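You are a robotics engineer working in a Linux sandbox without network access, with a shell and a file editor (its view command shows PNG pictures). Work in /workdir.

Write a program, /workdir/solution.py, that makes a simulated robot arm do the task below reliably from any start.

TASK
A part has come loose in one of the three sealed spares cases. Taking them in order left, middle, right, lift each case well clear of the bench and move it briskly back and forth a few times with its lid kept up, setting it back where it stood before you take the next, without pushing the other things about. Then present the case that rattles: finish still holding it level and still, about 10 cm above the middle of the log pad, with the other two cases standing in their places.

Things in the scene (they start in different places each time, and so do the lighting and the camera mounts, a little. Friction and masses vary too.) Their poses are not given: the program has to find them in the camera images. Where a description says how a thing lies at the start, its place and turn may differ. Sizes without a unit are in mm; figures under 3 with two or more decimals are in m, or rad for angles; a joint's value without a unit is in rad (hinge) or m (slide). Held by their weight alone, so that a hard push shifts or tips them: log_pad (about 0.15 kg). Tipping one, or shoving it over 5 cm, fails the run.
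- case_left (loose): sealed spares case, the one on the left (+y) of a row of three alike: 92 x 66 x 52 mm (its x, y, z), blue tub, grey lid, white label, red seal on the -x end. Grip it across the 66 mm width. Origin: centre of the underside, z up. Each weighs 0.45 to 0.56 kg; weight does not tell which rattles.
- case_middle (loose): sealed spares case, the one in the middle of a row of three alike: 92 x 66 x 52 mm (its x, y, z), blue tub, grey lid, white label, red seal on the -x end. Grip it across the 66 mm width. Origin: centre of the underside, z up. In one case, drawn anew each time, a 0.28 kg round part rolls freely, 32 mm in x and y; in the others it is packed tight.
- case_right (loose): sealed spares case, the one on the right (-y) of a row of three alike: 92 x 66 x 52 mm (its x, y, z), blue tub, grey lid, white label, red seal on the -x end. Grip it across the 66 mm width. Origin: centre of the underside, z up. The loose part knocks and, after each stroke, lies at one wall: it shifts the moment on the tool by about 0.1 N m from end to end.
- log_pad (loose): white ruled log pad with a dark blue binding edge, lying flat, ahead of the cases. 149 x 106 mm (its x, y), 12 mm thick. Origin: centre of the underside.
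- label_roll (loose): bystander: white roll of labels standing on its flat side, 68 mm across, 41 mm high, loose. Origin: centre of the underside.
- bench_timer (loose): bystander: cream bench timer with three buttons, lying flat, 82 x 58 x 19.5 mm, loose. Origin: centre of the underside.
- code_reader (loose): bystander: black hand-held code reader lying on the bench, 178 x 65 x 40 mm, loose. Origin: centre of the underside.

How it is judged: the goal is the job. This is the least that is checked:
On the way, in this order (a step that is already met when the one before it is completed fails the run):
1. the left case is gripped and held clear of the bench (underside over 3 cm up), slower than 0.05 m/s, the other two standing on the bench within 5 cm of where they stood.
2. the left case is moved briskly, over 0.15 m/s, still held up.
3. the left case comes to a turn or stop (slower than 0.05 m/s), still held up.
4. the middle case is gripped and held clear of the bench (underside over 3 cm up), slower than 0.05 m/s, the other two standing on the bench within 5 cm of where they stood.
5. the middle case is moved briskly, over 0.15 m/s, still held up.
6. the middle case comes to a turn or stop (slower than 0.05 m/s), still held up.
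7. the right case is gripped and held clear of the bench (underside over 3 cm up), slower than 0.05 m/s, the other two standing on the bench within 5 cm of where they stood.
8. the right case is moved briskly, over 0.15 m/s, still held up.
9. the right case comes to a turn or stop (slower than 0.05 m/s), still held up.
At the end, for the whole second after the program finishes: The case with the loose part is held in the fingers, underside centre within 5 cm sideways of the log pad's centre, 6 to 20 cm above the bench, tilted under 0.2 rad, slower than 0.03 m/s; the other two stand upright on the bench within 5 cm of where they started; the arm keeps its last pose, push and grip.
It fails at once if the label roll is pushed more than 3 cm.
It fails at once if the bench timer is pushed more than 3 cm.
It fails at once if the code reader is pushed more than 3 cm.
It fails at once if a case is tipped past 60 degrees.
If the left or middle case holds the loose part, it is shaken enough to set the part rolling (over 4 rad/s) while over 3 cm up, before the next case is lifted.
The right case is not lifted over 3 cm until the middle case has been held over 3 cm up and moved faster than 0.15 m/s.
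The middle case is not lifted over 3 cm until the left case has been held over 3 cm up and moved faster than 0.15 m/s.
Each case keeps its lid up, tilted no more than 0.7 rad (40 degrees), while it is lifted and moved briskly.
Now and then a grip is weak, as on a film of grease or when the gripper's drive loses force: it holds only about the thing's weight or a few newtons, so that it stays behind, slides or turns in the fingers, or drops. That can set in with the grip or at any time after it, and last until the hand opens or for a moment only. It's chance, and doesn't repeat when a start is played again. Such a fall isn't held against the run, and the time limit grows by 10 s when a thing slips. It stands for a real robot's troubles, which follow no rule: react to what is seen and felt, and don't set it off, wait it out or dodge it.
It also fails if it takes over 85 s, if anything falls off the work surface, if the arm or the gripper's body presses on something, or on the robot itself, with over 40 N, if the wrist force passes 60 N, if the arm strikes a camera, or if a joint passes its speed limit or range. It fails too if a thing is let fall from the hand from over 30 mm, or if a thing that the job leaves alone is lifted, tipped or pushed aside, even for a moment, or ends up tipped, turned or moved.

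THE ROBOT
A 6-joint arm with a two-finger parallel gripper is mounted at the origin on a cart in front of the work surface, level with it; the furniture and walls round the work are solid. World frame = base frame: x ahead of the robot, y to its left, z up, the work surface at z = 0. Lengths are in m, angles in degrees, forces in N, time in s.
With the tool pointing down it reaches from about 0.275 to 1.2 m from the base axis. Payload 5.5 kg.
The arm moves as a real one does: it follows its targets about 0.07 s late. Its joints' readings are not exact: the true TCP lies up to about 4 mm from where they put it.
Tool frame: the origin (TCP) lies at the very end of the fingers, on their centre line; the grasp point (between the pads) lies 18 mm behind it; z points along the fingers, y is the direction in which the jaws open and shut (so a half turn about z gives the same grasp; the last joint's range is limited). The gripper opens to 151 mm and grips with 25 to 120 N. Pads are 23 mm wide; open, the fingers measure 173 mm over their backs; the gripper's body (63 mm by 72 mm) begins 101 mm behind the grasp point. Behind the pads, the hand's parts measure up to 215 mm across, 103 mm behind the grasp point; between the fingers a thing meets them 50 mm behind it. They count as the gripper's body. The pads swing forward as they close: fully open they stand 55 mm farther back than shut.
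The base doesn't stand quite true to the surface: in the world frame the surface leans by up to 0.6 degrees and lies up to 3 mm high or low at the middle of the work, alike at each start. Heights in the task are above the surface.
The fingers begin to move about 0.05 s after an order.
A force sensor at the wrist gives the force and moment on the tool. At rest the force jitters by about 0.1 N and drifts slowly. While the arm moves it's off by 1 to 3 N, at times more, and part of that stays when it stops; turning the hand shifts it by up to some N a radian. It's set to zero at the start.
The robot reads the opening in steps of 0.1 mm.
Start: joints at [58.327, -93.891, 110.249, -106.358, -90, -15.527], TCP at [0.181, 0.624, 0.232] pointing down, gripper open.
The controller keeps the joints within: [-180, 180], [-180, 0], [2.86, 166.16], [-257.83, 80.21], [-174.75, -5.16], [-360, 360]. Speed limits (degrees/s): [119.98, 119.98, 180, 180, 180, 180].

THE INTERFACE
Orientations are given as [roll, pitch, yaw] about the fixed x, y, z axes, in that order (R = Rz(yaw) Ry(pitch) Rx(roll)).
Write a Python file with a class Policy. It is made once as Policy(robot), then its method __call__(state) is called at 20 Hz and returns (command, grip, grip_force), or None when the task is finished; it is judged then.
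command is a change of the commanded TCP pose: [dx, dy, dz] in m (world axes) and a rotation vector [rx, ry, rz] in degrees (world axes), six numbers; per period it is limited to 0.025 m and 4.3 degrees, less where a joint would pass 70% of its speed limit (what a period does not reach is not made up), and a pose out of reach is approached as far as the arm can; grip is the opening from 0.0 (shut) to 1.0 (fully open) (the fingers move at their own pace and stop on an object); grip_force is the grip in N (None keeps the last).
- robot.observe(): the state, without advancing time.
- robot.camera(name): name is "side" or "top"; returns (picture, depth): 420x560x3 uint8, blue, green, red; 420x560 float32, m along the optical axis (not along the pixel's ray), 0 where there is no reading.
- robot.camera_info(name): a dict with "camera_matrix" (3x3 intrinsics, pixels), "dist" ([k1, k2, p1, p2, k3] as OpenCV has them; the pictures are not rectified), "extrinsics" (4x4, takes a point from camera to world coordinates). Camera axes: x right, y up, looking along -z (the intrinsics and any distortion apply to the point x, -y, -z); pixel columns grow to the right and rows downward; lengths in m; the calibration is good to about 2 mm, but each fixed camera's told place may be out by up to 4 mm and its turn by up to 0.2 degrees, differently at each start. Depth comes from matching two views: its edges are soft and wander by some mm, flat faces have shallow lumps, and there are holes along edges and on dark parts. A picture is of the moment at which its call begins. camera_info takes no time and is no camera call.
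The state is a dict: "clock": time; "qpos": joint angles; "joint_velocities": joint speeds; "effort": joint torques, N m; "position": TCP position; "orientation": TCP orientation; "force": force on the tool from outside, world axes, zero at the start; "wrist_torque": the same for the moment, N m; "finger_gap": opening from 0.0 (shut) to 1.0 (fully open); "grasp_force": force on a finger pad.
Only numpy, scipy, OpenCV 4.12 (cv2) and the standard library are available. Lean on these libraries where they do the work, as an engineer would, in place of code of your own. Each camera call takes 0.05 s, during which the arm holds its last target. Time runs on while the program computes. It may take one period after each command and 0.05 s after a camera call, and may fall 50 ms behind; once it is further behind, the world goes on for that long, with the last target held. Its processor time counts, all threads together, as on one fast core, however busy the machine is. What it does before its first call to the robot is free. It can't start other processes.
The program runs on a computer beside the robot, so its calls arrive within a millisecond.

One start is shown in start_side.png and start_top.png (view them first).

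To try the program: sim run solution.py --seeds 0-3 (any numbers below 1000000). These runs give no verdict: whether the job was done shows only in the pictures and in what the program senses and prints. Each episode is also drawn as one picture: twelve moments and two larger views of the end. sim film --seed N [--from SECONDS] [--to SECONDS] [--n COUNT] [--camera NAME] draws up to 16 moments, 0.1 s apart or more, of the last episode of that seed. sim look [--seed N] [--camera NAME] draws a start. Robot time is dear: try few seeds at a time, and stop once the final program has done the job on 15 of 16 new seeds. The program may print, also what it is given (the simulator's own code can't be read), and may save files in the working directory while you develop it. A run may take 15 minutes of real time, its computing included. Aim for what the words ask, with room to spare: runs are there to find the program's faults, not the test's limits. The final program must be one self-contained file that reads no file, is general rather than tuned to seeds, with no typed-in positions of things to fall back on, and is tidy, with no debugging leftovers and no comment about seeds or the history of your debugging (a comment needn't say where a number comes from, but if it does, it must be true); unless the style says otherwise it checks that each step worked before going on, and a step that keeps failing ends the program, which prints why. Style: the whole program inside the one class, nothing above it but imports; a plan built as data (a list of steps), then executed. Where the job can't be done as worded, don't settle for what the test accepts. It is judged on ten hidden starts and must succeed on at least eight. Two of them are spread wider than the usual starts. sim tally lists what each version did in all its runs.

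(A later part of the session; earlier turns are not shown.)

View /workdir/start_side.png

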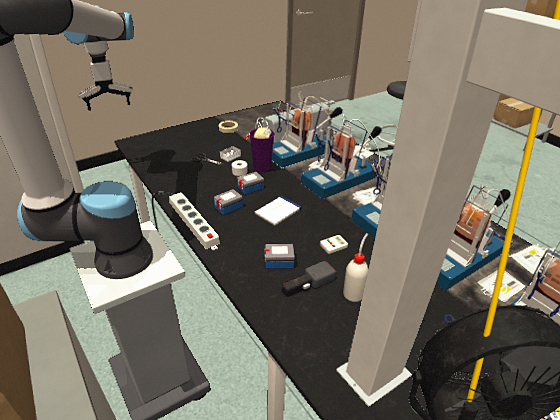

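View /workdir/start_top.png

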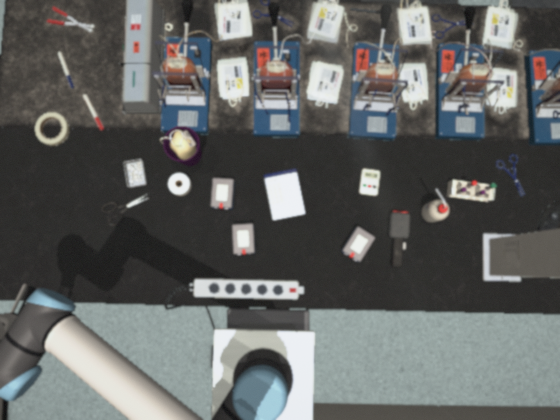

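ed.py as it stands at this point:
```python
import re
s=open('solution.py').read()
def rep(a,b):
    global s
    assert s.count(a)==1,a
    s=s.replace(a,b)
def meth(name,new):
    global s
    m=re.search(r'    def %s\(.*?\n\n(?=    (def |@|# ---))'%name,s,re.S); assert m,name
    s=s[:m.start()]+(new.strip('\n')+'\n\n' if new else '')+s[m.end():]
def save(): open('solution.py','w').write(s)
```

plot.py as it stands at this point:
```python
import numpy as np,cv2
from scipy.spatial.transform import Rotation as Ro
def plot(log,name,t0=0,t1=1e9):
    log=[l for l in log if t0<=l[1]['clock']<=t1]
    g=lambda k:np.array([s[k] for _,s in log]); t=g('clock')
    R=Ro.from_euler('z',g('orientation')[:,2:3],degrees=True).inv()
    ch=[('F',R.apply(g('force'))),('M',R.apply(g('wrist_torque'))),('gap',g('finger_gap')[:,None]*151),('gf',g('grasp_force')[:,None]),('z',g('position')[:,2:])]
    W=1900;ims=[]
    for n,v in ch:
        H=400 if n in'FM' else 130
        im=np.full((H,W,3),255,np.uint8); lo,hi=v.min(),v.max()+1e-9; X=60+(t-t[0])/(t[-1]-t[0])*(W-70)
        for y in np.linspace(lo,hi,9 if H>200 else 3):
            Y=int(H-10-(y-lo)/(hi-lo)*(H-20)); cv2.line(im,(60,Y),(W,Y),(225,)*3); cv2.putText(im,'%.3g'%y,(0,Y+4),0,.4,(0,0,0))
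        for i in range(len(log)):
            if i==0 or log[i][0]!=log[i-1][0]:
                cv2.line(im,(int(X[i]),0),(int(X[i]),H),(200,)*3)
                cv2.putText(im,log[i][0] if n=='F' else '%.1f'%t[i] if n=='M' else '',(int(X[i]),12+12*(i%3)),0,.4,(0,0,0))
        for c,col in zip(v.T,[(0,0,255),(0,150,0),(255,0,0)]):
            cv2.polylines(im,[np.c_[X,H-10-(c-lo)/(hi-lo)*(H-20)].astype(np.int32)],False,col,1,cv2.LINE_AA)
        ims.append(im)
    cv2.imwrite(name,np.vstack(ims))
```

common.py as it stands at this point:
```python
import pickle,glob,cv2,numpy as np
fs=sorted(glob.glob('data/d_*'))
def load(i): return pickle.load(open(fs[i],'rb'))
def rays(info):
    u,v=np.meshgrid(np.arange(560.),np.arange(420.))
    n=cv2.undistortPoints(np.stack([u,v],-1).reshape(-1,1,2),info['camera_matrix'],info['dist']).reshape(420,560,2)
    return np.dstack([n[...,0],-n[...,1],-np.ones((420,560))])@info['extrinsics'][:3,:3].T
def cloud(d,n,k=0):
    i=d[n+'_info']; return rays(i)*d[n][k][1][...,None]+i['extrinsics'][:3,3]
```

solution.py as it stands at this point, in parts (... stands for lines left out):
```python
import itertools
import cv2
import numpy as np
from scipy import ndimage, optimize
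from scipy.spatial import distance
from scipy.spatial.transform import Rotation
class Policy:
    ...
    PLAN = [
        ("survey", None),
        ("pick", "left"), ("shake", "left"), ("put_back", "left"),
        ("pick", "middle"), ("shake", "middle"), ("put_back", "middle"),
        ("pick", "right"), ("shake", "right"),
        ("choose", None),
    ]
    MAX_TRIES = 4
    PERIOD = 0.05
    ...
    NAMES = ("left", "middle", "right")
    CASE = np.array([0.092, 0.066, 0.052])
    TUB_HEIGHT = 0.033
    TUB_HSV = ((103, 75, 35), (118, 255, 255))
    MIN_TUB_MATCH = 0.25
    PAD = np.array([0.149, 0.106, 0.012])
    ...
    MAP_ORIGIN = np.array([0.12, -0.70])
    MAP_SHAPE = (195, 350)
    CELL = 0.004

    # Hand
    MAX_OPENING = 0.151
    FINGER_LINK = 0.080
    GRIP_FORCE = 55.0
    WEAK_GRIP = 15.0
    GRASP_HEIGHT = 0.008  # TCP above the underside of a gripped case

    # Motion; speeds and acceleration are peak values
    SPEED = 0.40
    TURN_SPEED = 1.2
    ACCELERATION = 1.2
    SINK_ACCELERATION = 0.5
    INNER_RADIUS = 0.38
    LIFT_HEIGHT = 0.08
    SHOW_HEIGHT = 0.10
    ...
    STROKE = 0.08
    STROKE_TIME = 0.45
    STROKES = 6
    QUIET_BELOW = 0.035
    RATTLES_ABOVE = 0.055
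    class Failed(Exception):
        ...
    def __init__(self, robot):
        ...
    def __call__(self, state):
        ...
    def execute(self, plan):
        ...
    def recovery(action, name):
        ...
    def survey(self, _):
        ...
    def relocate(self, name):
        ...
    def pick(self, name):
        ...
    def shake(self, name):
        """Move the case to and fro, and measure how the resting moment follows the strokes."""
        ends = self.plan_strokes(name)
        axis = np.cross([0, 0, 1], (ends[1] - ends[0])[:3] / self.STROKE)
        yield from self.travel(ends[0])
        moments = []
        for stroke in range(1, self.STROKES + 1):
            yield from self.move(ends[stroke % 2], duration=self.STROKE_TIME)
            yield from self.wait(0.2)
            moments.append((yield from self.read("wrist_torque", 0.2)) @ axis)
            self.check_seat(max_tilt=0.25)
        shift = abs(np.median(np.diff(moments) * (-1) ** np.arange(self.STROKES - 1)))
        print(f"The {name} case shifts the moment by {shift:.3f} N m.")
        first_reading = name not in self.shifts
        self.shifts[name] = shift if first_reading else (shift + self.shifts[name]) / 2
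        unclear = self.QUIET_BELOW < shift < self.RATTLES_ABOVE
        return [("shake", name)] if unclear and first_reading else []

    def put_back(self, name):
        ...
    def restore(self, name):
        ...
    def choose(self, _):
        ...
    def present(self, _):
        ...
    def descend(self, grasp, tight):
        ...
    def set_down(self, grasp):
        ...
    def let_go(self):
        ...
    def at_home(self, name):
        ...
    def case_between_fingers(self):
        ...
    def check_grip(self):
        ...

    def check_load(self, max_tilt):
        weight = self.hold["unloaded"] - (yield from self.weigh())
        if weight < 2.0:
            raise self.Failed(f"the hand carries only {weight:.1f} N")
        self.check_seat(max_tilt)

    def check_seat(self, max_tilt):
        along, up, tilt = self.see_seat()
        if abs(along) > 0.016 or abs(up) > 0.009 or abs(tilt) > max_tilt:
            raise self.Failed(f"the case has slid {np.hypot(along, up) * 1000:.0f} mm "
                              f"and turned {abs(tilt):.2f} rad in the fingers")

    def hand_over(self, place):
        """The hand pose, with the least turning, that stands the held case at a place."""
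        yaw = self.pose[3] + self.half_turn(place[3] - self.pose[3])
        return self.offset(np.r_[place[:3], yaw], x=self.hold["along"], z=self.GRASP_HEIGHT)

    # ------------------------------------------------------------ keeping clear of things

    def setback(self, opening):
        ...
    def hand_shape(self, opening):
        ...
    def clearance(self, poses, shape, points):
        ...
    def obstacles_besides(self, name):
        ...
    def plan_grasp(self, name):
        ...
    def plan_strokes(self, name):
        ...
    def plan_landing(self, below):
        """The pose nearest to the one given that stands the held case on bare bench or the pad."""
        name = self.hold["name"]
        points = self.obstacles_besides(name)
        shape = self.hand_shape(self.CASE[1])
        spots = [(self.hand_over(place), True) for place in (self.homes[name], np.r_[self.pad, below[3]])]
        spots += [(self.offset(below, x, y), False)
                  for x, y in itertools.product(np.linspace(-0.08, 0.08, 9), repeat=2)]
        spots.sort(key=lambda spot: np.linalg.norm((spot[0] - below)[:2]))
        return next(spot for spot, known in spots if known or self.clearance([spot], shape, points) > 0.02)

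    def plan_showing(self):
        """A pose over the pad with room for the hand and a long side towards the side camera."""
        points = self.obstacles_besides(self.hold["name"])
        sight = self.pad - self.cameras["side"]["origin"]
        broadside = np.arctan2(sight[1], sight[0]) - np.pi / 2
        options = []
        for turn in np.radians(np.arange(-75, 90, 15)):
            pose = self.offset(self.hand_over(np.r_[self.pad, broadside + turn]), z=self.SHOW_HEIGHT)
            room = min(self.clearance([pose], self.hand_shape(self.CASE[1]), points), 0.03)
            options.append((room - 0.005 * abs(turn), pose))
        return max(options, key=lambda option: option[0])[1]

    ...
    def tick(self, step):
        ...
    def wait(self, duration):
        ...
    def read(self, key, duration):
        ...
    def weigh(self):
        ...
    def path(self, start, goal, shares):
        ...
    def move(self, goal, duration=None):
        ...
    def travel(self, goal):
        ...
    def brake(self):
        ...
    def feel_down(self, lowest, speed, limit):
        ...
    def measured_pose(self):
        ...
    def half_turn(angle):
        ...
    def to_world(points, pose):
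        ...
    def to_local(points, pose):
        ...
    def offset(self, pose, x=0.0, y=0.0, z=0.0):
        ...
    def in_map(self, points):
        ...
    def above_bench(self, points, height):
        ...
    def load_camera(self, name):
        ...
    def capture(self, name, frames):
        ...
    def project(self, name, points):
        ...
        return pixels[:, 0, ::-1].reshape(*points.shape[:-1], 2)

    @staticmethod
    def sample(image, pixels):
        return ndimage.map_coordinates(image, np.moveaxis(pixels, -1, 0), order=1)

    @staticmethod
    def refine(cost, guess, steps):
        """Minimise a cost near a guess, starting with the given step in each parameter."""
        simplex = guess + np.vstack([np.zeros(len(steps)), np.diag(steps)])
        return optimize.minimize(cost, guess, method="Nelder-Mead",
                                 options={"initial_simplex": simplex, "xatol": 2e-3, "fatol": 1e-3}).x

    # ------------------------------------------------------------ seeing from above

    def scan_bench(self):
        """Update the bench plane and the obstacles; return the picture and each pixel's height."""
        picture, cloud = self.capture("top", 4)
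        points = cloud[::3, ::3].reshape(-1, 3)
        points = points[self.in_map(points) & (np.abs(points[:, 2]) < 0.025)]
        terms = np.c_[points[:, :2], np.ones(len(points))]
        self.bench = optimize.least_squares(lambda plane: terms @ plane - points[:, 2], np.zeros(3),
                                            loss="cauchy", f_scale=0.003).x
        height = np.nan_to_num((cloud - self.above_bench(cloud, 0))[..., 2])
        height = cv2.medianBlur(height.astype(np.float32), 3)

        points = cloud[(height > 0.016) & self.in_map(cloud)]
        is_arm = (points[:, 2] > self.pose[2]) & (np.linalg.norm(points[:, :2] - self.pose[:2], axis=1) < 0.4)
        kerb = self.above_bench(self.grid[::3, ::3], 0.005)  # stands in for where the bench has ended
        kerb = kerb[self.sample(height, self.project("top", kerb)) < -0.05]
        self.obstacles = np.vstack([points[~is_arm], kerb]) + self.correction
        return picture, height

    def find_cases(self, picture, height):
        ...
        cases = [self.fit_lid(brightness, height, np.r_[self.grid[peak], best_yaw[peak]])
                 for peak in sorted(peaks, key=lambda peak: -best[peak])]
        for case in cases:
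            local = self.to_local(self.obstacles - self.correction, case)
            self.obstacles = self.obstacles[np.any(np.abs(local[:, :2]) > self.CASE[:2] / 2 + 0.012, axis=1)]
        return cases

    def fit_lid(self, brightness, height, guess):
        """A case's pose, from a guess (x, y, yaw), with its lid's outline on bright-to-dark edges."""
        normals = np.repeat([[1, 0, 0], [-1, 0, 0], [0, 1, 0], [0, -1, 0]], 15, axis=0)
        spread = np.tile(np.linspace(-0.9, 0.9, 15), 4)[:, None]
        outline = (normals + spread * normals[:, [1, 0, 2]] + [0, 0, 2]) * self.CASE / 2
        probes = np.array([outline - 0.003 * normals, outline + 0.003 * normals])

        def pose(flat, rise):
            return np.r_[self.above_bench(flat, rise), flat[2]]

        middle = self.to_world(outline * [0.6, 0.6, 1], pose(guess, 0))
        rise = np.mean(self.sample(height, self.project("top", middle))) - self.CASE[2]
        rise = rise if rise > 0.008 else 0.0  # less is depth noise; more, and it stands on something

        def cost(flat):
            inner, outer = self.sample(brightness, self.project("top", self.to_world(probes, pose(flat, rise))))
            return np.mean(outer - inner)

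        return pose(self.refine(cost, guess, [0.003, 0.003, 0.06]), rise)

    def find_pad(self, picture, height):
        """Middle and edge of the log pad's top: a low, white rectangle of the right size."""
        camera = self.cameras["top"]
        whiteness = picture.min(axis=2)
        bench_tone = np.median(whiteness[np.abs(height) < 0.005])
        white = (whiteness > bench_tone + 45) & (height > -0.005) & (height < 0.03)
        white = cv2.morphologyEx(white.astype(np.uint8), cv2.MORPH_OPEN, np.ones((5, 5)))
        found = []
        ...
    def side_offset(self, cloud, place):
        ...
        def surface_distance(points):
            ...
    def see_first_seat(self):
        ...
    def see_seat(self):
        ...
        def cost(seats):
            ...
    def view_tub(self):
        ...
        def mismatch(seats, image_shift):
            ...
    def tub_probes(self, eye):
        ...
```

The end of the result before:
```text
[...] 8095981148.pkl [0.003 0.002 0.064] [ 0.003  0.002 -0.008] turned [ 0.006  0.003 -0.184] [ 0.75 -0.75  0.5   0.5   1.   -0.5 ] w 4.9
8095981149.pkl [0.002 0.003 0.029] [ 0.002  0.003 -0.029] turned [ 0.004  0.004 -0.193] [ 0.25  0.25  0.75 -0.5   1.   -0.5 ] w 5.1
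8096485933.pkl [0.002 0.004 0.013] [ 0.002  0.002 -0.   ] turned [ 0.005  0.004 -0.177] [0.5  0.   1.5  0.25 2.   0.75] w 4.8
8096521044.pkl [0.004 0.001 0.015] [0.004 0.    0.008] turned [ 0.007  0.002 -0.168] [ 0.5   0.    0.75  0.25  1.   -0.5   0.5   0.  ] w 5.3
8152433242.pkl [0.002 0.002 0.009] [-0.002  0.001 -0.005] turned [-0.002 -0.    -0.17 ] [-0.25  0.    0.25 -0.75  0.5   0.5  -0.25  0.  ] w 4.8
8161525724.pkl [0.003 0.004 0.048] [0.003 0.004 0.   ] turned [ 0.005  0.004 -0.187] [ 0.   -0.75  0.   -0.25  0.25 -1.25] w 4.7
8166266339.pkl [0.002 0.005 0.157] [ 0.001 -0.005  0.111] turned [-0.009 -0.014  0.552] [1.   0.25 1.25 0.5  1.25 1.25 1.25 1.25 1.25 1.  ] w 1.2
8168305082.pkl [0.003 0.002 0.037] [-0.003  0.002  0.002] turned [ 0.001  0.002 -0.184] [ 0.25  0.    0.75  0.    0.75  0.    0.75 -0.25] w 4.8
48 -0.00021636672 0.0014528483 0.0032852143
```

```bash
cd /workdir; python3 - <<'E'
from ed import *
meth('check_seat','''
    def check_seat(self, max_tilt):
        along, up, tilt = seat = self.see_seat()
        eye = self.to_local(self.cameras["side"]["origin"], self.pose)
        slack = 2 if abs(eye[1]) < 0.7 * abs(eye[0]) else 1  # a view from the end is less sure
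        if np.any(np.abs(seat) > slack * np.array([0.016, 0.009, max_tilt])):
            raise self.Failed(f"the case has slid {np.hypot(along, up) * 1000:.0f} mm "
                              f"and turned {abs(tilt):.2f} rad in the fingers")
''')
rep("rise > 0.008","rise > 0.006")
rep("np.arange(-75, 90, 15)","np.arange(-45, 60, 15)")
rep("""        spots = [(self.hand_over(place), True) for place in (self.homes[name], np.r_[self.pad, below[3]])]
""","""        spots = [(self.hand_over(place), True)
                 for place in (self.homes[name], self.places[name], np.r_[self.pad, below[3]])]
""")
save()
E
cat > tail.txt <<'E'


Base=Policy
import pickle,time
class Policy(Base):
    def __init__(s,r):
        s.log=[]; s.tag=''; s.seats=[]
        np.set_printoptions(precision=3,suppress=True,linewidth=200)
        class R:
            observe=staticmethod(r.observe); camera_info=staticmethod(r.camera_info)
            def camera(_,n): s.img=r.camera(n); return s.img
        super().__init__(R())
        for n in 'survey relocate pick shake put_back present let_go set_down descend'.split(): s.wrap(n)
    def wrap(s,n):
        f=getattr(s,n)
        def g(*a,**k):
            s.tag=n; lost=set(s.lost)
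            o=yield from f(*a,**k)
            if n=='descend':
                s.tag='grip'
                if abs(s.pose-a[0]).max()>.002: print('TOUCHED')
            if n=='survey': print('homes',*s.homes.values(),'pad',s.pad,'corr',s.correction)
            if n=='relocate': print('lost',lost,'moved',*[s.places[k]-s.homes[k] for k in s.NAMES])
            return o
        setattr(s,n,g)
    def plan_grasp(s,n):
        o=super().plan_grasp(n)
        if o[2]<.013: print('grasp',n,s.to_local(o[0][:3],s.places[n]),np.array(o[1:]))
        return o
    def see_seat(s):
        o=super().see_seat(); r,c=s.project('side',s.state['position']).astype(int)
        sl=np.s_[max(r-40,0):r+40,c-40:c+40]
        s.seats.append((s.state['clock'],s.tag,s.hold['name'],o,0,s.img[0][sl].copy(),s.img[1][sl].copy(),sl,s.state,dict(s.hold))); return o
    def inject(s,o): return o
    def __call__(s,st):
        s.log.append((s.tag,st)); o=super().__call__(st)
        if len(s.log)==1: s.fn='data/q_%d.pkl'%(time.time_ns()//1000%10**10); print(s.fn)
        if o is None or len(s.log)%100==0: pickle.dump((s.log,s.seats,s.correction,s.robot.camera_info('side')),open(s.fn,'wb'))
        if o is None:
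            d=np.array([x[3] for x in s.seats]); cl=s.capture('side',2)[1]-s.correction
            print('slip max',abs(d).max(0),'last',d[-1],'end-pad',st['position']-s.pad,'others',*[s.side_offset(cl,h) for h in s.homes.values()])
        return s.inject(o)
E
cat solution.py tail.txt > dbg.py; sim run dbg.py --seeds 20,22-28 | grep -v drawn
```

```text
seed 20: ran (58.5 s, 0.5 s of it while the program computed)
  peaks (forces smoothed over 0.04 s; joint_speed as a share of its limit): {'wrist_N': 12.84, 'joint_speed': 0.42}
  printed:
    data/q_8605964908.pkl
    homes [ 0.54   0.134 -0.001  0.192] [ 0.439 -0.028  0.     0.069] [ 0.458 -0.292  0.003  0.496] pad [ 0.601 -0.179  0.014] corr [ 0.004  0.005 -0.005]
    The left case shifts the moment by 0.106 N m.
    The middle case shifts the moment by 0.004 N m.
    34.5 s: pick (right) failed: the grip is down to 9.7 N
    lost set() moved [-0.001 -0.     0.     0.   ] [0. 0. 0. 0.] [-0.001 -0.001  0.     0.   ]
    The right case shifts the moment by 0.006 N m.
    The left case rattles.
    Done: holding the case that rattles over the log pad.
    slip max [0.003 0.007 0.176] last [-0.003  0.001 -0.004] end-pad [-0.     0.     0.107] others None [-0.001 -0.003 -0.001] [ 0.004 -0.004  0.001]
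seed 22: ran (44.98 s, 0.43 s of it while the program computed)
  peaks (forces smoothed over 0.04 s; joint_speed as a share of its limit): {'wrist_N': 17.06, 'joint_speed': 0.52}
  printed:
    data/q_8606684586.pkl
    homes [ 0.534  0.298 -0.002  0.299] [ 0.431 -0.019  0.    -0.485] [ 0.554 -0.21   0.002  0.273] pad [ 0.6   -0.063  0.013] corr [-0.001  0.001 -0.001]
    The left case shifts the moment by 0.014 N m.
    The middle case shifts the moment by 0.014 N m.
    The right case shifts the moment by 0.109 N m.
    The right case rattles.
    Done: holding the case that rattles over the log pad.
    slip max [0.002 0.003 0.025] last [-0.002  0.003  0.009] end-pad [-0.     0.     0.108] others [-0.001  0.001  0.002] [-0.    -0.001  0.001] None
seed 23: ran (52.66 s, 0.36 s of it while the program computed)
  peaks (forces smoothed over 0.04 s; joint_speed as a share of its limit): {'wrist_N': 13.27, 'joint_speed': 0.44}
  printed:
    data/q_8606612341.pkl
    homes [ 0.508  0.232 -0.002 -0.561] [ 0.467 -0.091 -0.    -0.542] [ 0.393 -0.266  0.    -0.228] pad [ 0.584 -0.     0.011] corr [-0.001  0.004 -0.001]
    The left case shifts the moment by 0.101 N m.
    The middle case shifts the moment by 0.021 N m.
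    The right case shifts the moment by 0.003 N m.
    The left case rattles.
    Done: holding the case that rattles over the log pad.
    slip max [0.002 0.002 0.021] last [-0.     0.    -0.004] end-pad [-0.     0.     0.108] others None [ 0.003  0.002 -0.001] [ 0.001 -0.001 -0.   ]
seed 24: ran (52.78 s, 0.53 s of it while the program computed)
  peaks (forces smoothed over 0.04 s; joint_speed as a share of its limit): {'wrist_N': 13.12, 'joint_speed': 0.45}
  printed:
    data/q_8606453705.pkl
    homes [ 0.41   0.162 -0.003 -0.249] [ 0.463 -0.045 -0.002  0.006] [ 0.479 -0.331 -0.     0.169] pad [ 0.551 -0.175  0.011] corr [ 0.003 -0.003 -0.002]
    The left case shifts the moment by 0.009 N m.
    The middle case shifts the moment by 0.112 N m.
    The right case shifts the moment by 0.019 N m.
    The middle case rattles.
    Done: holding the case that rattles over the log pad.
    slip max [0.003 0.001 0.049] last [ 0.003  0.001 -0.046] end-pad [-0.     0.     0.107] others [ 0.001  0.004 -0.001] None [-0.    -0.     0.003]
seed 25: ran (55.65 s, 0.25 s of it while the program computed)
  peaks (forces smoothed over 0.04 s; joint_speed as a share of its limit): {'wrist_N': 16.39, 'joint_speed': 0.41}
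  printed:
    data/q_8683250493.pkl
    homes [ 0.52   0.151 -0.    -0.088] [ 0.487 -0.063  0.002  0.018] [ 0.399 -0.237  0.003  0.171] pad [ 0.653 -0.265  0.016] corr [0.003 0.004 0.   ]
    The left case shifts the moment by 0.007 N m.
    The middle case shifts the moment by 0.092 N m.
    33.1 s: pick (right) failed: the grip is down to 7.7 N
    lost set() moved [ 0.  0. -0.  0.] [ 0.001  0.     0.    -0.   ] [-0. -0.  0.  0.]
    The right case shifts the moment by 0.006 N m.
    The middle case rattles.
    Done: holding the case that rattles over the log pad.
    slip max [0.002 0.002 0.019] last [-0.002  0.002  0.003] end-pad [-0.     0.     0.107] others [-0.001  0.003  0.001] None [-0.001 -0.    -0.002]
seed 26: ran (52.74 s, 0.54 s of it while the program computed)
  peaks (forces smoothed over 0.04 s; joint_speed as a share of its limit): {'wrist_N': 12.46, 'joint_speed': 0.46}
  printed:
    data/q_8691515656.pkl
    homes [ 0.438  0.302 -0.    -0.326] [ 0.431  0.054  0.001 -0.197] [ 0.417 -0.148  0.003 -0.266] pad [ 0.572 -0.078  0.014] corr [ 0.002 -0.001 -0.003]
    The left case shifts the moment by 0.005 N m.
    The middle case shifts the moment by 0.113 N m.
    The right case shifts the moment by 0.003 N m.
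    The middle case rattles.
    Done: holding the case that rattles over the log pad.
    slip max [0.004 0.001 0.009] last [ 0.001  0.001 -0.009] end-pad [-0.     0.     0.108] others [-0.001  0.005 -0.001] None [0.001 0.001 0.   ]
seed 27: ran (54.37 s, 0.22 s of it while the program computed)
  peaks (forces smoothed over 0.04 s; joint_speed as a share of its limit): {'wrist_N': 14.19, 'joint_speed': 0.43}
  printed:
    data/q_8691494341.pkl
    homes [ 0.492  0.35   0.002 -0.404] [ 0.42   0.071  0.005 -0.273] [ 0.443 -0.293  0.01  -0.245] pad [ 0.652 -0.008  0.019] corr [ 0.001  0.003 -0.003]
    The left case shifts the moment by 0.114 N m.
    The middle case shifts the moment by 0.021 N m.
    The right case shifts the moment by 0.016 N m.
    The left case rattles.
    Done: holding the case that rattles over the log pad.
    slip max [0.004 0.001 0.012] last [-0.004 -0.001 -0.003] end-pad [-0.     0.     0.108] others None [ 0.001 -0.001 -0.001] [-0.003 -0.003 -0.004]
seed 28: ran (51.43 s, 0.33 s of it while the program computed)
  peaks (forces smoothed over 0.04 s; joint_speed as a share of its limit): {'wrist_N': 16.1, 'joint_speed': 0.52}
  printed:
    data/q_8699622496.pkl
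    homes [ 0.496  0.111 -0.     0.283] [ 0.534 -0.085  0.001  0.172] [ 0.505 -0.363  0.003 -0.209] pad [0.64  0.026 0.013] corr [-0.    -0.001 -0.002]
    The left case shifts the moment by 0.005 N m.
    The middle case shifts the moment by 0.094 N m.
    The right case shifts the moment by 0.001 N m.
    The middle case rattles.
    Done: holding the case that rattles over the log pad.
    slip max [0.002 0.004 0.037] last [-0.002  0.002 -0.014] end-pad [-0.     0.     0.108] others [0.001 0.003 0.001] None [0.    0.002 0.   ]
8 run
```

```bash
cd /workdir; cat solution.py tail.txt > fa.py; cat >> fa.py <<'E'
    def inject(s,o):
        n=sum(t=='shake' for t,_ in s.log); m=sum(t=='present' for t,_ in s.log)
        if o and ((s.tag=='shake' and n in(172,173)) or (s.tag=='present' and m in (20,21))): return o[0],.6,o[2]
        return o
E
cat solution.py tail.txt > fb.py; cat >> fb.py <<'E'
B2=Policy
class Policy(B2):
    once=True
    def plan_grasp(s,n):
        g,o,m=super().plan_grasp(n)
        if s.once: s.once=False; return s.offset(g,y=.010),.08,.007
        return g,o,m
    def __call__(s,st):
        n=sum(t=='shake' for t,_ in s.log); m=sum(t=='present' for t,_ in s.log)
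        if (s.tag=='shake' and n==172) or (s.tag=='present' and m==14): st=dict(st,grasp_force=5.)
        return super().__call__(st)
E
sim run fa.py --seeds 26; sim run fb.py --seeds 26
```

```text
seed 26: stopped at 95.01 s: out of time (95.01 s, 1.76 s of it while the program computed)
  peaks (forces smoothed over 0.04 s; joint_speed as a share of its limit): {'wrist_N': 22.21, 'joint_speed': 0.46}
  printed:
    data/q_2425987061.pkl
    homes [ 0.438  0.303  0.    -0.326] [ 0.431  0.055  0.002 -0.197] [ 0.418 -0.148  0.003 -0.266] pad [ 0.572 -0.078  0.015] corr [ 0.002 -0.    -0.003]
    The left case shifts the moment by 0.007 N m.
    24.5 s: shake (middle) failed: the fingers are not closed on the case
    lost {'middle'} moved [ 0.001  0.003  0.    -0.001] [ 0.011  0.05  -0.    -0.052] [0. 0. 0. 0.]
    The middle case shifts the moment by 0.103 N m.
    The right case shifts the moment by 0.013 N m.
    The middle case rattles.
    65.8 s: present (middle) failed: the fingers are not closed on the case
    lost {'middle'} moved [0.001 0.003 0.    0.001] [ 0.161 -0.148  0.012  0.358] [ 0.     0.001  0.    -0.001]
    grasp middle [0.    0.    0.008] [0.08 0.  ]
    79.9 s: pick (middle) failed: the fingers keep meeting something on the way down
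    lost {'middle'} moved [ 0.001  0.003 -0.     0.002] [ 0.168 -0.113  0.012 -0.103] [0.    0.001 0.    0.   ]
    grasp middle [0.    0.    0.008] [0.08 0.  ]
    91.9 s: pick (middle) failed: the fingers keep meeting something on the way down
    lost {'middle'} moved [ 0.001  0.003  0.    -0.002] [ 0.167 -0.114  0.011 -0.507] [0.    0.001 0.    0.002]
    grasp middle [0.    0.    0.008] [0.08 0.  ]
seed 26 drawn, picture: /workdir/pics/film_38_26.png
1 run
seed 26: ran (84.47 s, 0.57 s of it while the program computed)
  peaks (forces smoothed over 0.04 s; joint_speed as a share of its limit): {'wrist_N': 24.65, 'joint_speed': 0.46}
  printed:
    data/q_2523308123.pkl
    homes [ 0.438  0.302  0.    -0.328] [ 0.431  0.054  0.002 -0.196] [ 0.418 -0.148  0.003 -0.266] pad [ 0.572 -0.078  0.015] corr [ 0.002 -0.001 -0.003]
    TOUCHED
    The left case shifts the moment by 0.013 N m.
    30.9 s: shake (middle) failed: the grip is down to 5.0 N
    lost set() moved [ 0. -0.  0.  0.] [ 0.008  0.039 -0.     0.   ] [0. 0. 0. 0.]
    The middle case shifts the moment by 0.107 N m.
    51.0 s: pick (right) failed: the grip is down to 12.1 N
    lost set() moved [ 0. -0.  0.  0.] [-0.  0.  0.  0.] [ 0. -0.  0.  0.]
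    The right case shifts the moment by 0.008 N m.
    The middle case rattles.
    71.1 s: present (middle) failed: the grip is down to 5.0 N
    lost set() moved [ 0. -0.  0.  0.] [ 0.142 -0.134  0.013 -0.413] [-0.002  0.001  0.     0.   ]
    77.0 s: pick (middle) failed: the grip is down to 13.3 N
    lost set() moved [ 0. -0.  0.  0.] [ 0.142 -0.134  0.013 -0.413] [-0.002  0.001  0.     0.   ]
    Done: holding the case that rattles over the log pad.
    slip max [0.003 0.002 0.027] last [ 0.001 -0.002  0.015] end-pad [-0.     0.     0.108] others [-0.001  0.004 -0.   ] None [-0.     0.002  0.001]
seed 26 drawn, picture: /workdir/pics/film_39_26.png
1 run
```

```bash
cd /workdir; python3 -c "
import pickle
from plot import *
log,seats,*_=pickle.load(open('data/q_2425987061.pkl','rb'));plot(log,'pics/p0.png',62,95)
log,seats,*_=pickle.load(open('data/q_2523308123.pkl','rb'));plot(log,'pics/p1.png')"
```

View /workdir/pics/film_38_26.png

View /workdir/pics/p0.png

View /workdir/pics/p1.png

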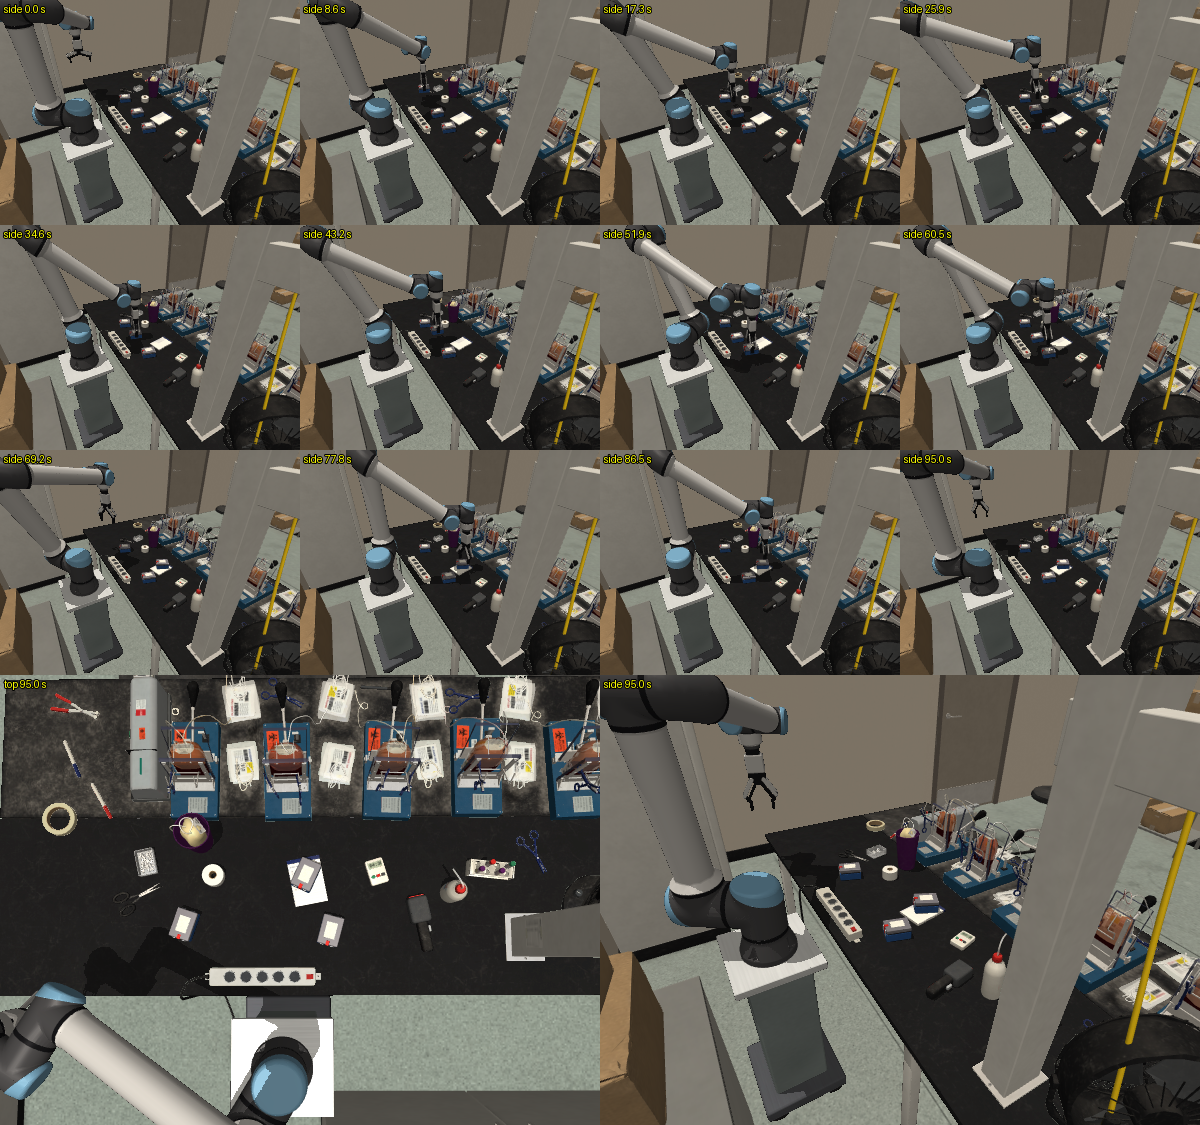

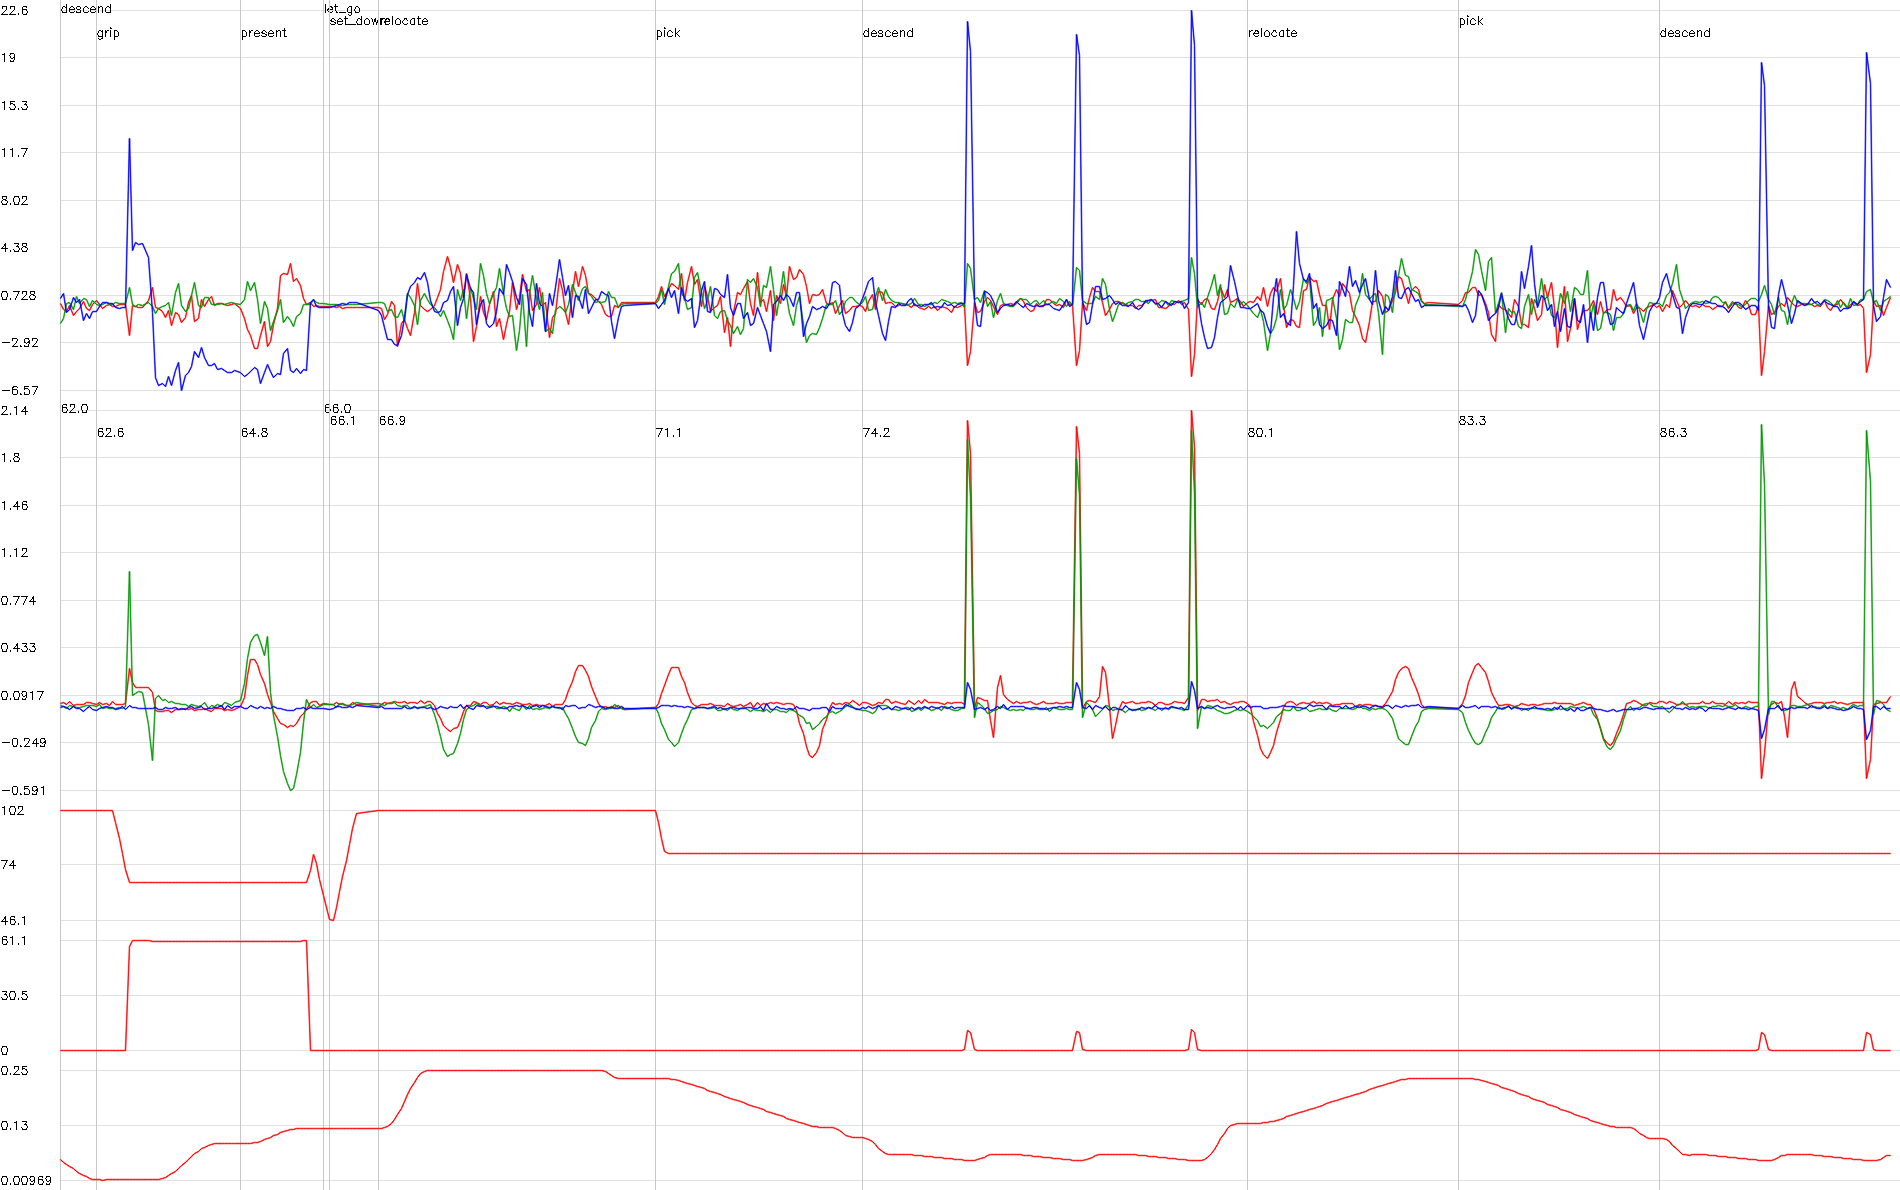

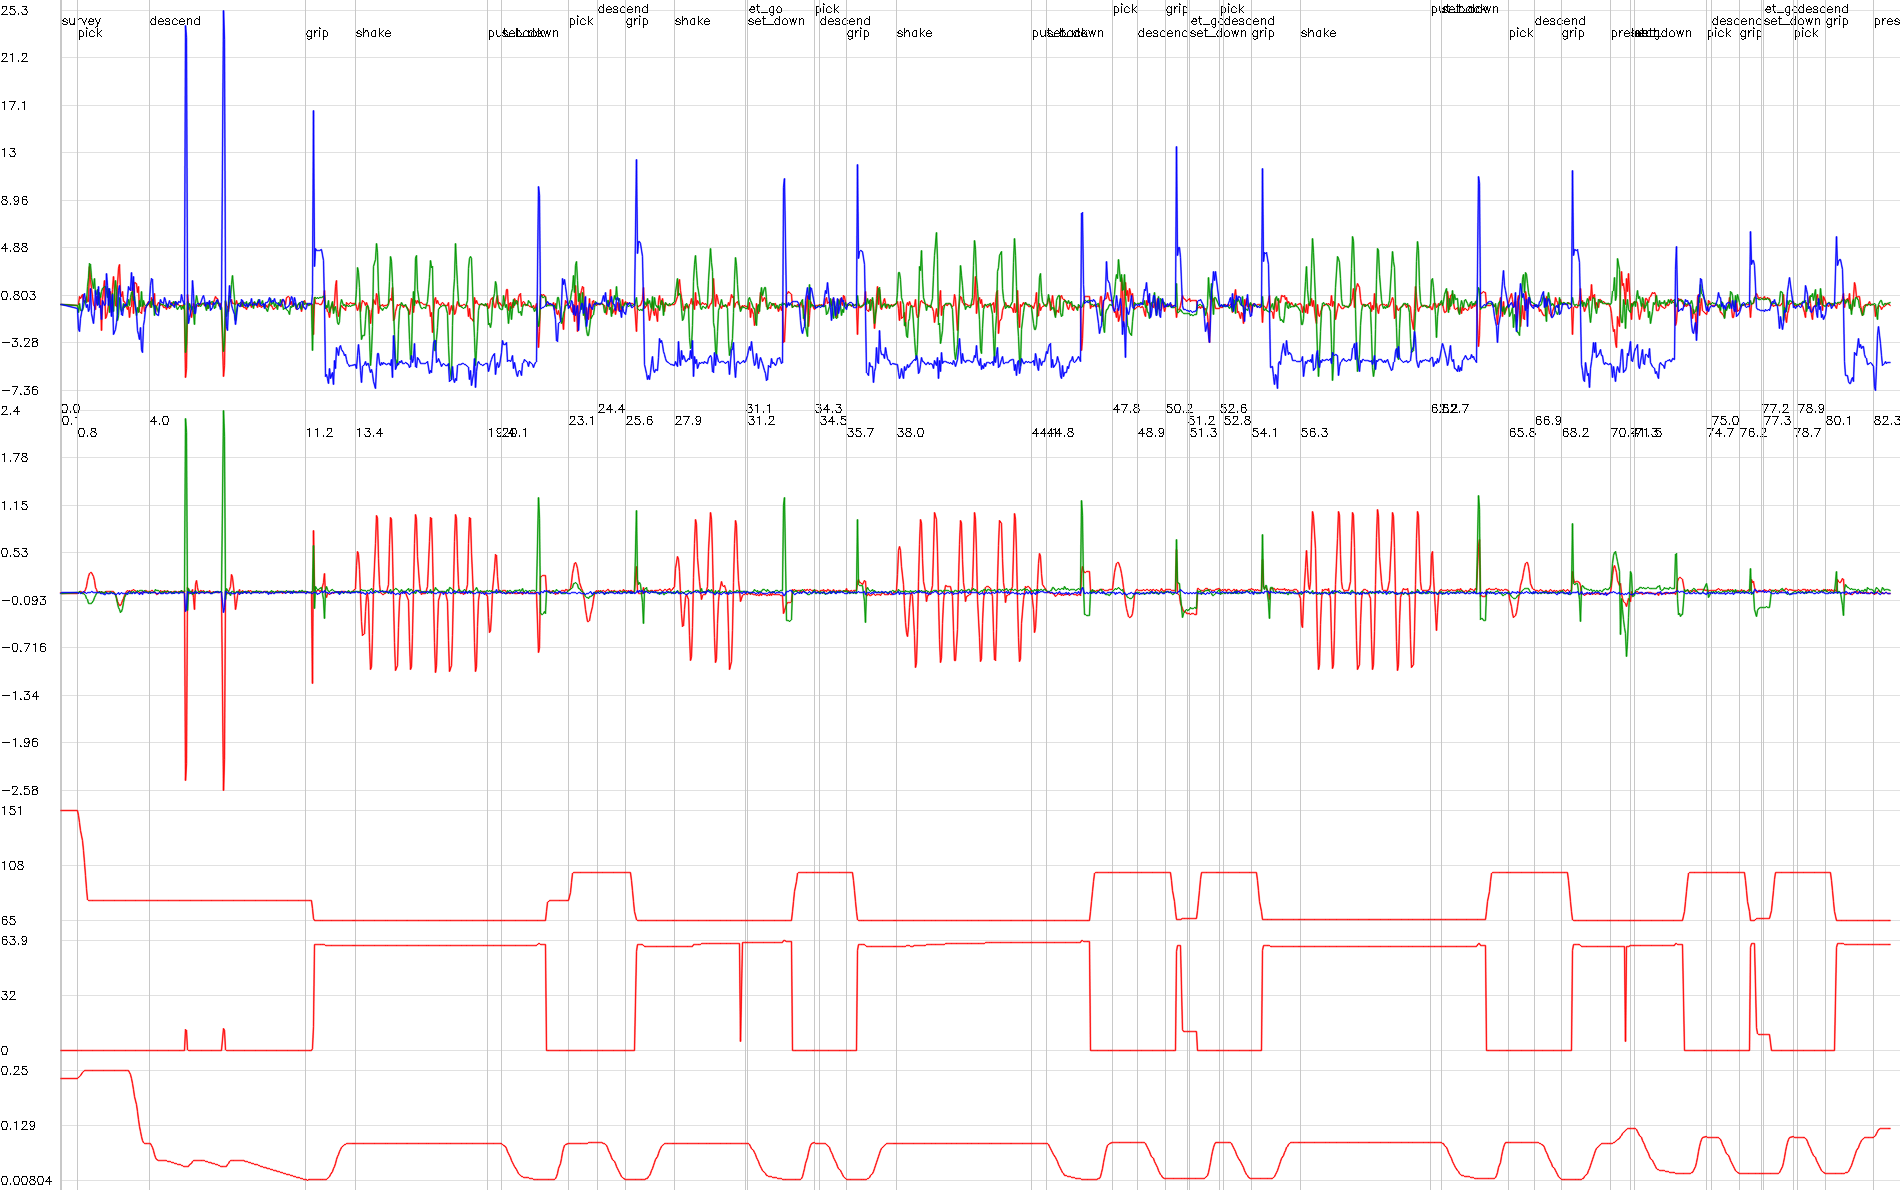

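```bash
cd /workdir; cp solution.py v3.py; python3 - <<'E'
from ed import *
rep("WEAK_GRIP = 15.0","WEAK_GRIP = 33.0")
meth('fit_lid','''
    def fit_lid(self, brightness, height, guess):
        """A case's pose, near a guess (x, y, yaw), with its lid's outline on the picture's edges."""
        normals = np.repeat([[1, 0, 0], [-1, 0, 0], [0, 1, 0], [0, -1, 0]], 15, axis=0)
        spread = np.tile(np.linspace(-0.9, 0.9, 15), 4)[:, None]
        outline = (normals + spread * normals[:, [1, 0, 2]] + [0, 0, 2]) * self.CASE / 2
        probes = np.array([outline - 0.003 * normals, outline + 0.003 * normals])

        def pose(flat, rise):
            return np.r_[self.above_bench(flat, rise), flat[2]]

        middle = self.to_world(outline * [0.6, 0.6, 1], pose(guess, 0))
        rise = np.mean(self.sample(height, self.project("top", middle))) - self.CASE[2]
        rise = rise if rise > 0.006 else 0.0  # less is depth noise; more, and it stands on something

        def cost(flat):
            pixels = self.project("top", self.to_world(probes, pose(flat, rise)))
            contrast = np.abs(np.diff(self.sample(brightness, pixels), axis=0))
            drop = -np.diff(self.sample(height, pixels), axis=0)
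            return -np.mean(contrast + 10 * drop)

        return pose(self.refine(cost, guess, [0.003, 0.003, 0.06]), rise)
''')
meth('refine','''
    def refine(cost, guess, steps):
        """The least of a cost within three of the given steps of a guess."""
        steps = np.array(steps)
        simplex = guess + np.vstack([np.zeros(len(steps)), np.diag(steps)])
        return optimize.minimize(cost, guess, method="Nelder-Mead",
                                 bounds=optimize.Bounds(guess - 3 * steps, guess + 3 * steps),
                                 options={"initial_simplex": simplex, "xatol": 2e-3, "fatol": 1e-3}).x
''')
rep("""        points = cloud[(height > 0.016) & self.in_map(cloud)]
        is_arm = (points[:, 2] > self.pose[2]) & (np.linalg.norm(points[:, :2] - self.pose[:2], axis=1) < 0.4)
""","""        arm = (height > self.pose[2]) & (np.linalg.norm(cloud[..., :2] - self.pose[:2], axis=-1) < 0.4)
        things = cloud[(height > 0.016) & self.in_map(cloud) & ~ndimage.maximum_filter(arm, 17)]
""")
rep("np.vstack([points[~is_arm], kerb])","np.vstack([things, kerb])")
save()
E
cat > t7.py <<'E'
from common import *
import solution,v3
np.set_printoptions(precision=4,suppress=True,linewidth=200)
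class R2:
    def __init__(s,d): s.d=d; s.k=0
    def observe(s): return s.d['st']
    def camera_info(s,n): return s.d[n+'_info']
    def camera(s,n): s.k+=1; return s.d[n][s.k%3]
for i in range(16):
    o=[]
    for m in (v3,solution):
        p=m.Policy(R2(load(i))); list(p.survey(None)); o.append(np.array(list(p.homes.values())))
    ob=p.obstacles; print(abs(o[0]-o[1]).max(0),((ob[:,2]>.07)&(ob[:,0]<.55)&(ob[:,1]>-.4)).sum(),np.array([p.plan_grasp(n)[2] for n in p.NAMES]))
E
python3 t7.py
for k in 21 14; do cat solution.py tail.txt > f$k.py; cat >> f$k.py <<E
    def inject(s,o):
        m=sum(t=='present' for t,_ in s.log)
        if o and s.tag=='present' and m in ($k,$k+1): return o[0],.6,o[2]
        return o
E
sim run f$k.py --seeds 26; done
```

```text
[0.0007 0.0005 0.     0.0101] 7 [0.018 0.018 0.018]
[0.0004 0.0005 0.     0.0156] 1 [0.018  0.018  0.0118]
[0.0005 0.0003 0.     0.0054] 56 [0.018 0.018 0.018]
[0.001  0.0005 0.     0.0087] 9 [0.018 0.018 0.018]
[0.001  0.0005 0.     0.0104] 27 [0.018 0.018 0.018]
[0.0007 0.0003 0.     0.0055] 15 [0.016 0.018 0.018]
[0.0006 0.0008 0.     0.0141] 32 [0.018 0.018 0.018]
[0.0005 0.0007 0.     0.0089] 1 [0.018 0.018 0.018]
[0.0003 0.0004 0.     0.0075] 50 [0.018 0.018 0.018]
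[0.0011 0.0003 0.     0.0153] 82 [0.0102 0.018  0.0067]
[0.0004 0.0004 0.     0.0043] 17 [0.018 0.018 0.018]
[0.0005 0.0004 0.     0.0132] 0 [0.018 0.018 0.018]
[0.0004 0.0007 0.     0.0049] 2 [0.018 0.018 0.018]
[0.0003 0.0003 0.     0.01  ] 53 [0.018 0.018 0.018]
[0.0011 0.0003 0.     0.0058] 0 [0.018 0.018 0.018]
[0.0002 0.0006 0.     0.0043] 25 [0.018 0.018 0.018]
seed 26: ran (62.47 s, 0.37 s of it while the program computed)
  peaks (forces smoothed over 0.04 s; joint_speed as a share of its limit): {'wrist_N': 12.24, 'joint_speed': 0.46}
  printed:
    data/q_2714110745.pkl
    homes [ 0.438  0.302  0.    -0.333] [ 0.432  0.055  0.002 -0.192] [ 0.417 -0.148  0.003 -0.266] pad [ 0.572 -0.078  0.015] corr [ 0.002 -0.    -0.003]
    The left case shifts the moment by 0.008 N m.
    The middle case shifts the moment by 0.110 N m.
    The right case shifts the moment by 0.009 N m.
    The middle case rattles.
    50.0 s: present (middle) failed: the fingers are not closed on the case
    lost {'middle'} moved [ 0.001  0.002  0.    -0.006] [ 0.155 -0.126  0.012 -0.269] [ 0.     0.001  0.    -0.   ]
    Done: holding the case that rattles over the log pad.
    slip max [0.004 0.001 0.026] last [ 0.002 -0.001 -0.022] end-pad [-0.     0.     0.108] others [-0.001  0.004  0.001] None [0.    0.001 0.001]
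seed 26 drawn, picture: /workdir/pics/film_40_26.png
1 run
seed 26: ran (61.98 s, 0.43 s of it while the program computed)
  peaks (forces smoothed over 0.04 s; joint_speed as a share of its limit): {'wrist_N': 12.47, 'joint_speed': 0.46}
  printed:
    data/q_2815939706.pkl
    homes [ 0.438  0.302  0.001 -0.333] [ 0.431  0.054  0.002 -0.192] [ 0.417 -0.148  0.003 -0.266] pad [ 0.572 -0.078  0.015] corr [ 0.002 -0.    -0.003]
    The left case shifts the moment by 0.010 N m.
    The middle case shifts the moment by 0.104 N m.
    The right case shifts the moment by 0.019 N m.
    The middle case rattles.
    49.5 s: present (middle) failed: the fingers are not closed on the case
    lost {'middle'} moved [ 0.     0.002  0.    -0.005] [ 0.163 -0.144  0.012 -0.501] [-0.     0.001  0.     0.002]
    Done: holding the case that rattles over the log pad.
    slip max [0.006 0.004 0.01 ] last [ 0.006 -0.001 -0.01 ] end-pad [-0.     0.     0.108] others [-0.001  0.002 -0.001] None [-0.     0.001 -0.001]
seed 26 drawn, picture: /workdir/pics/film_41_26.png
1 run
```

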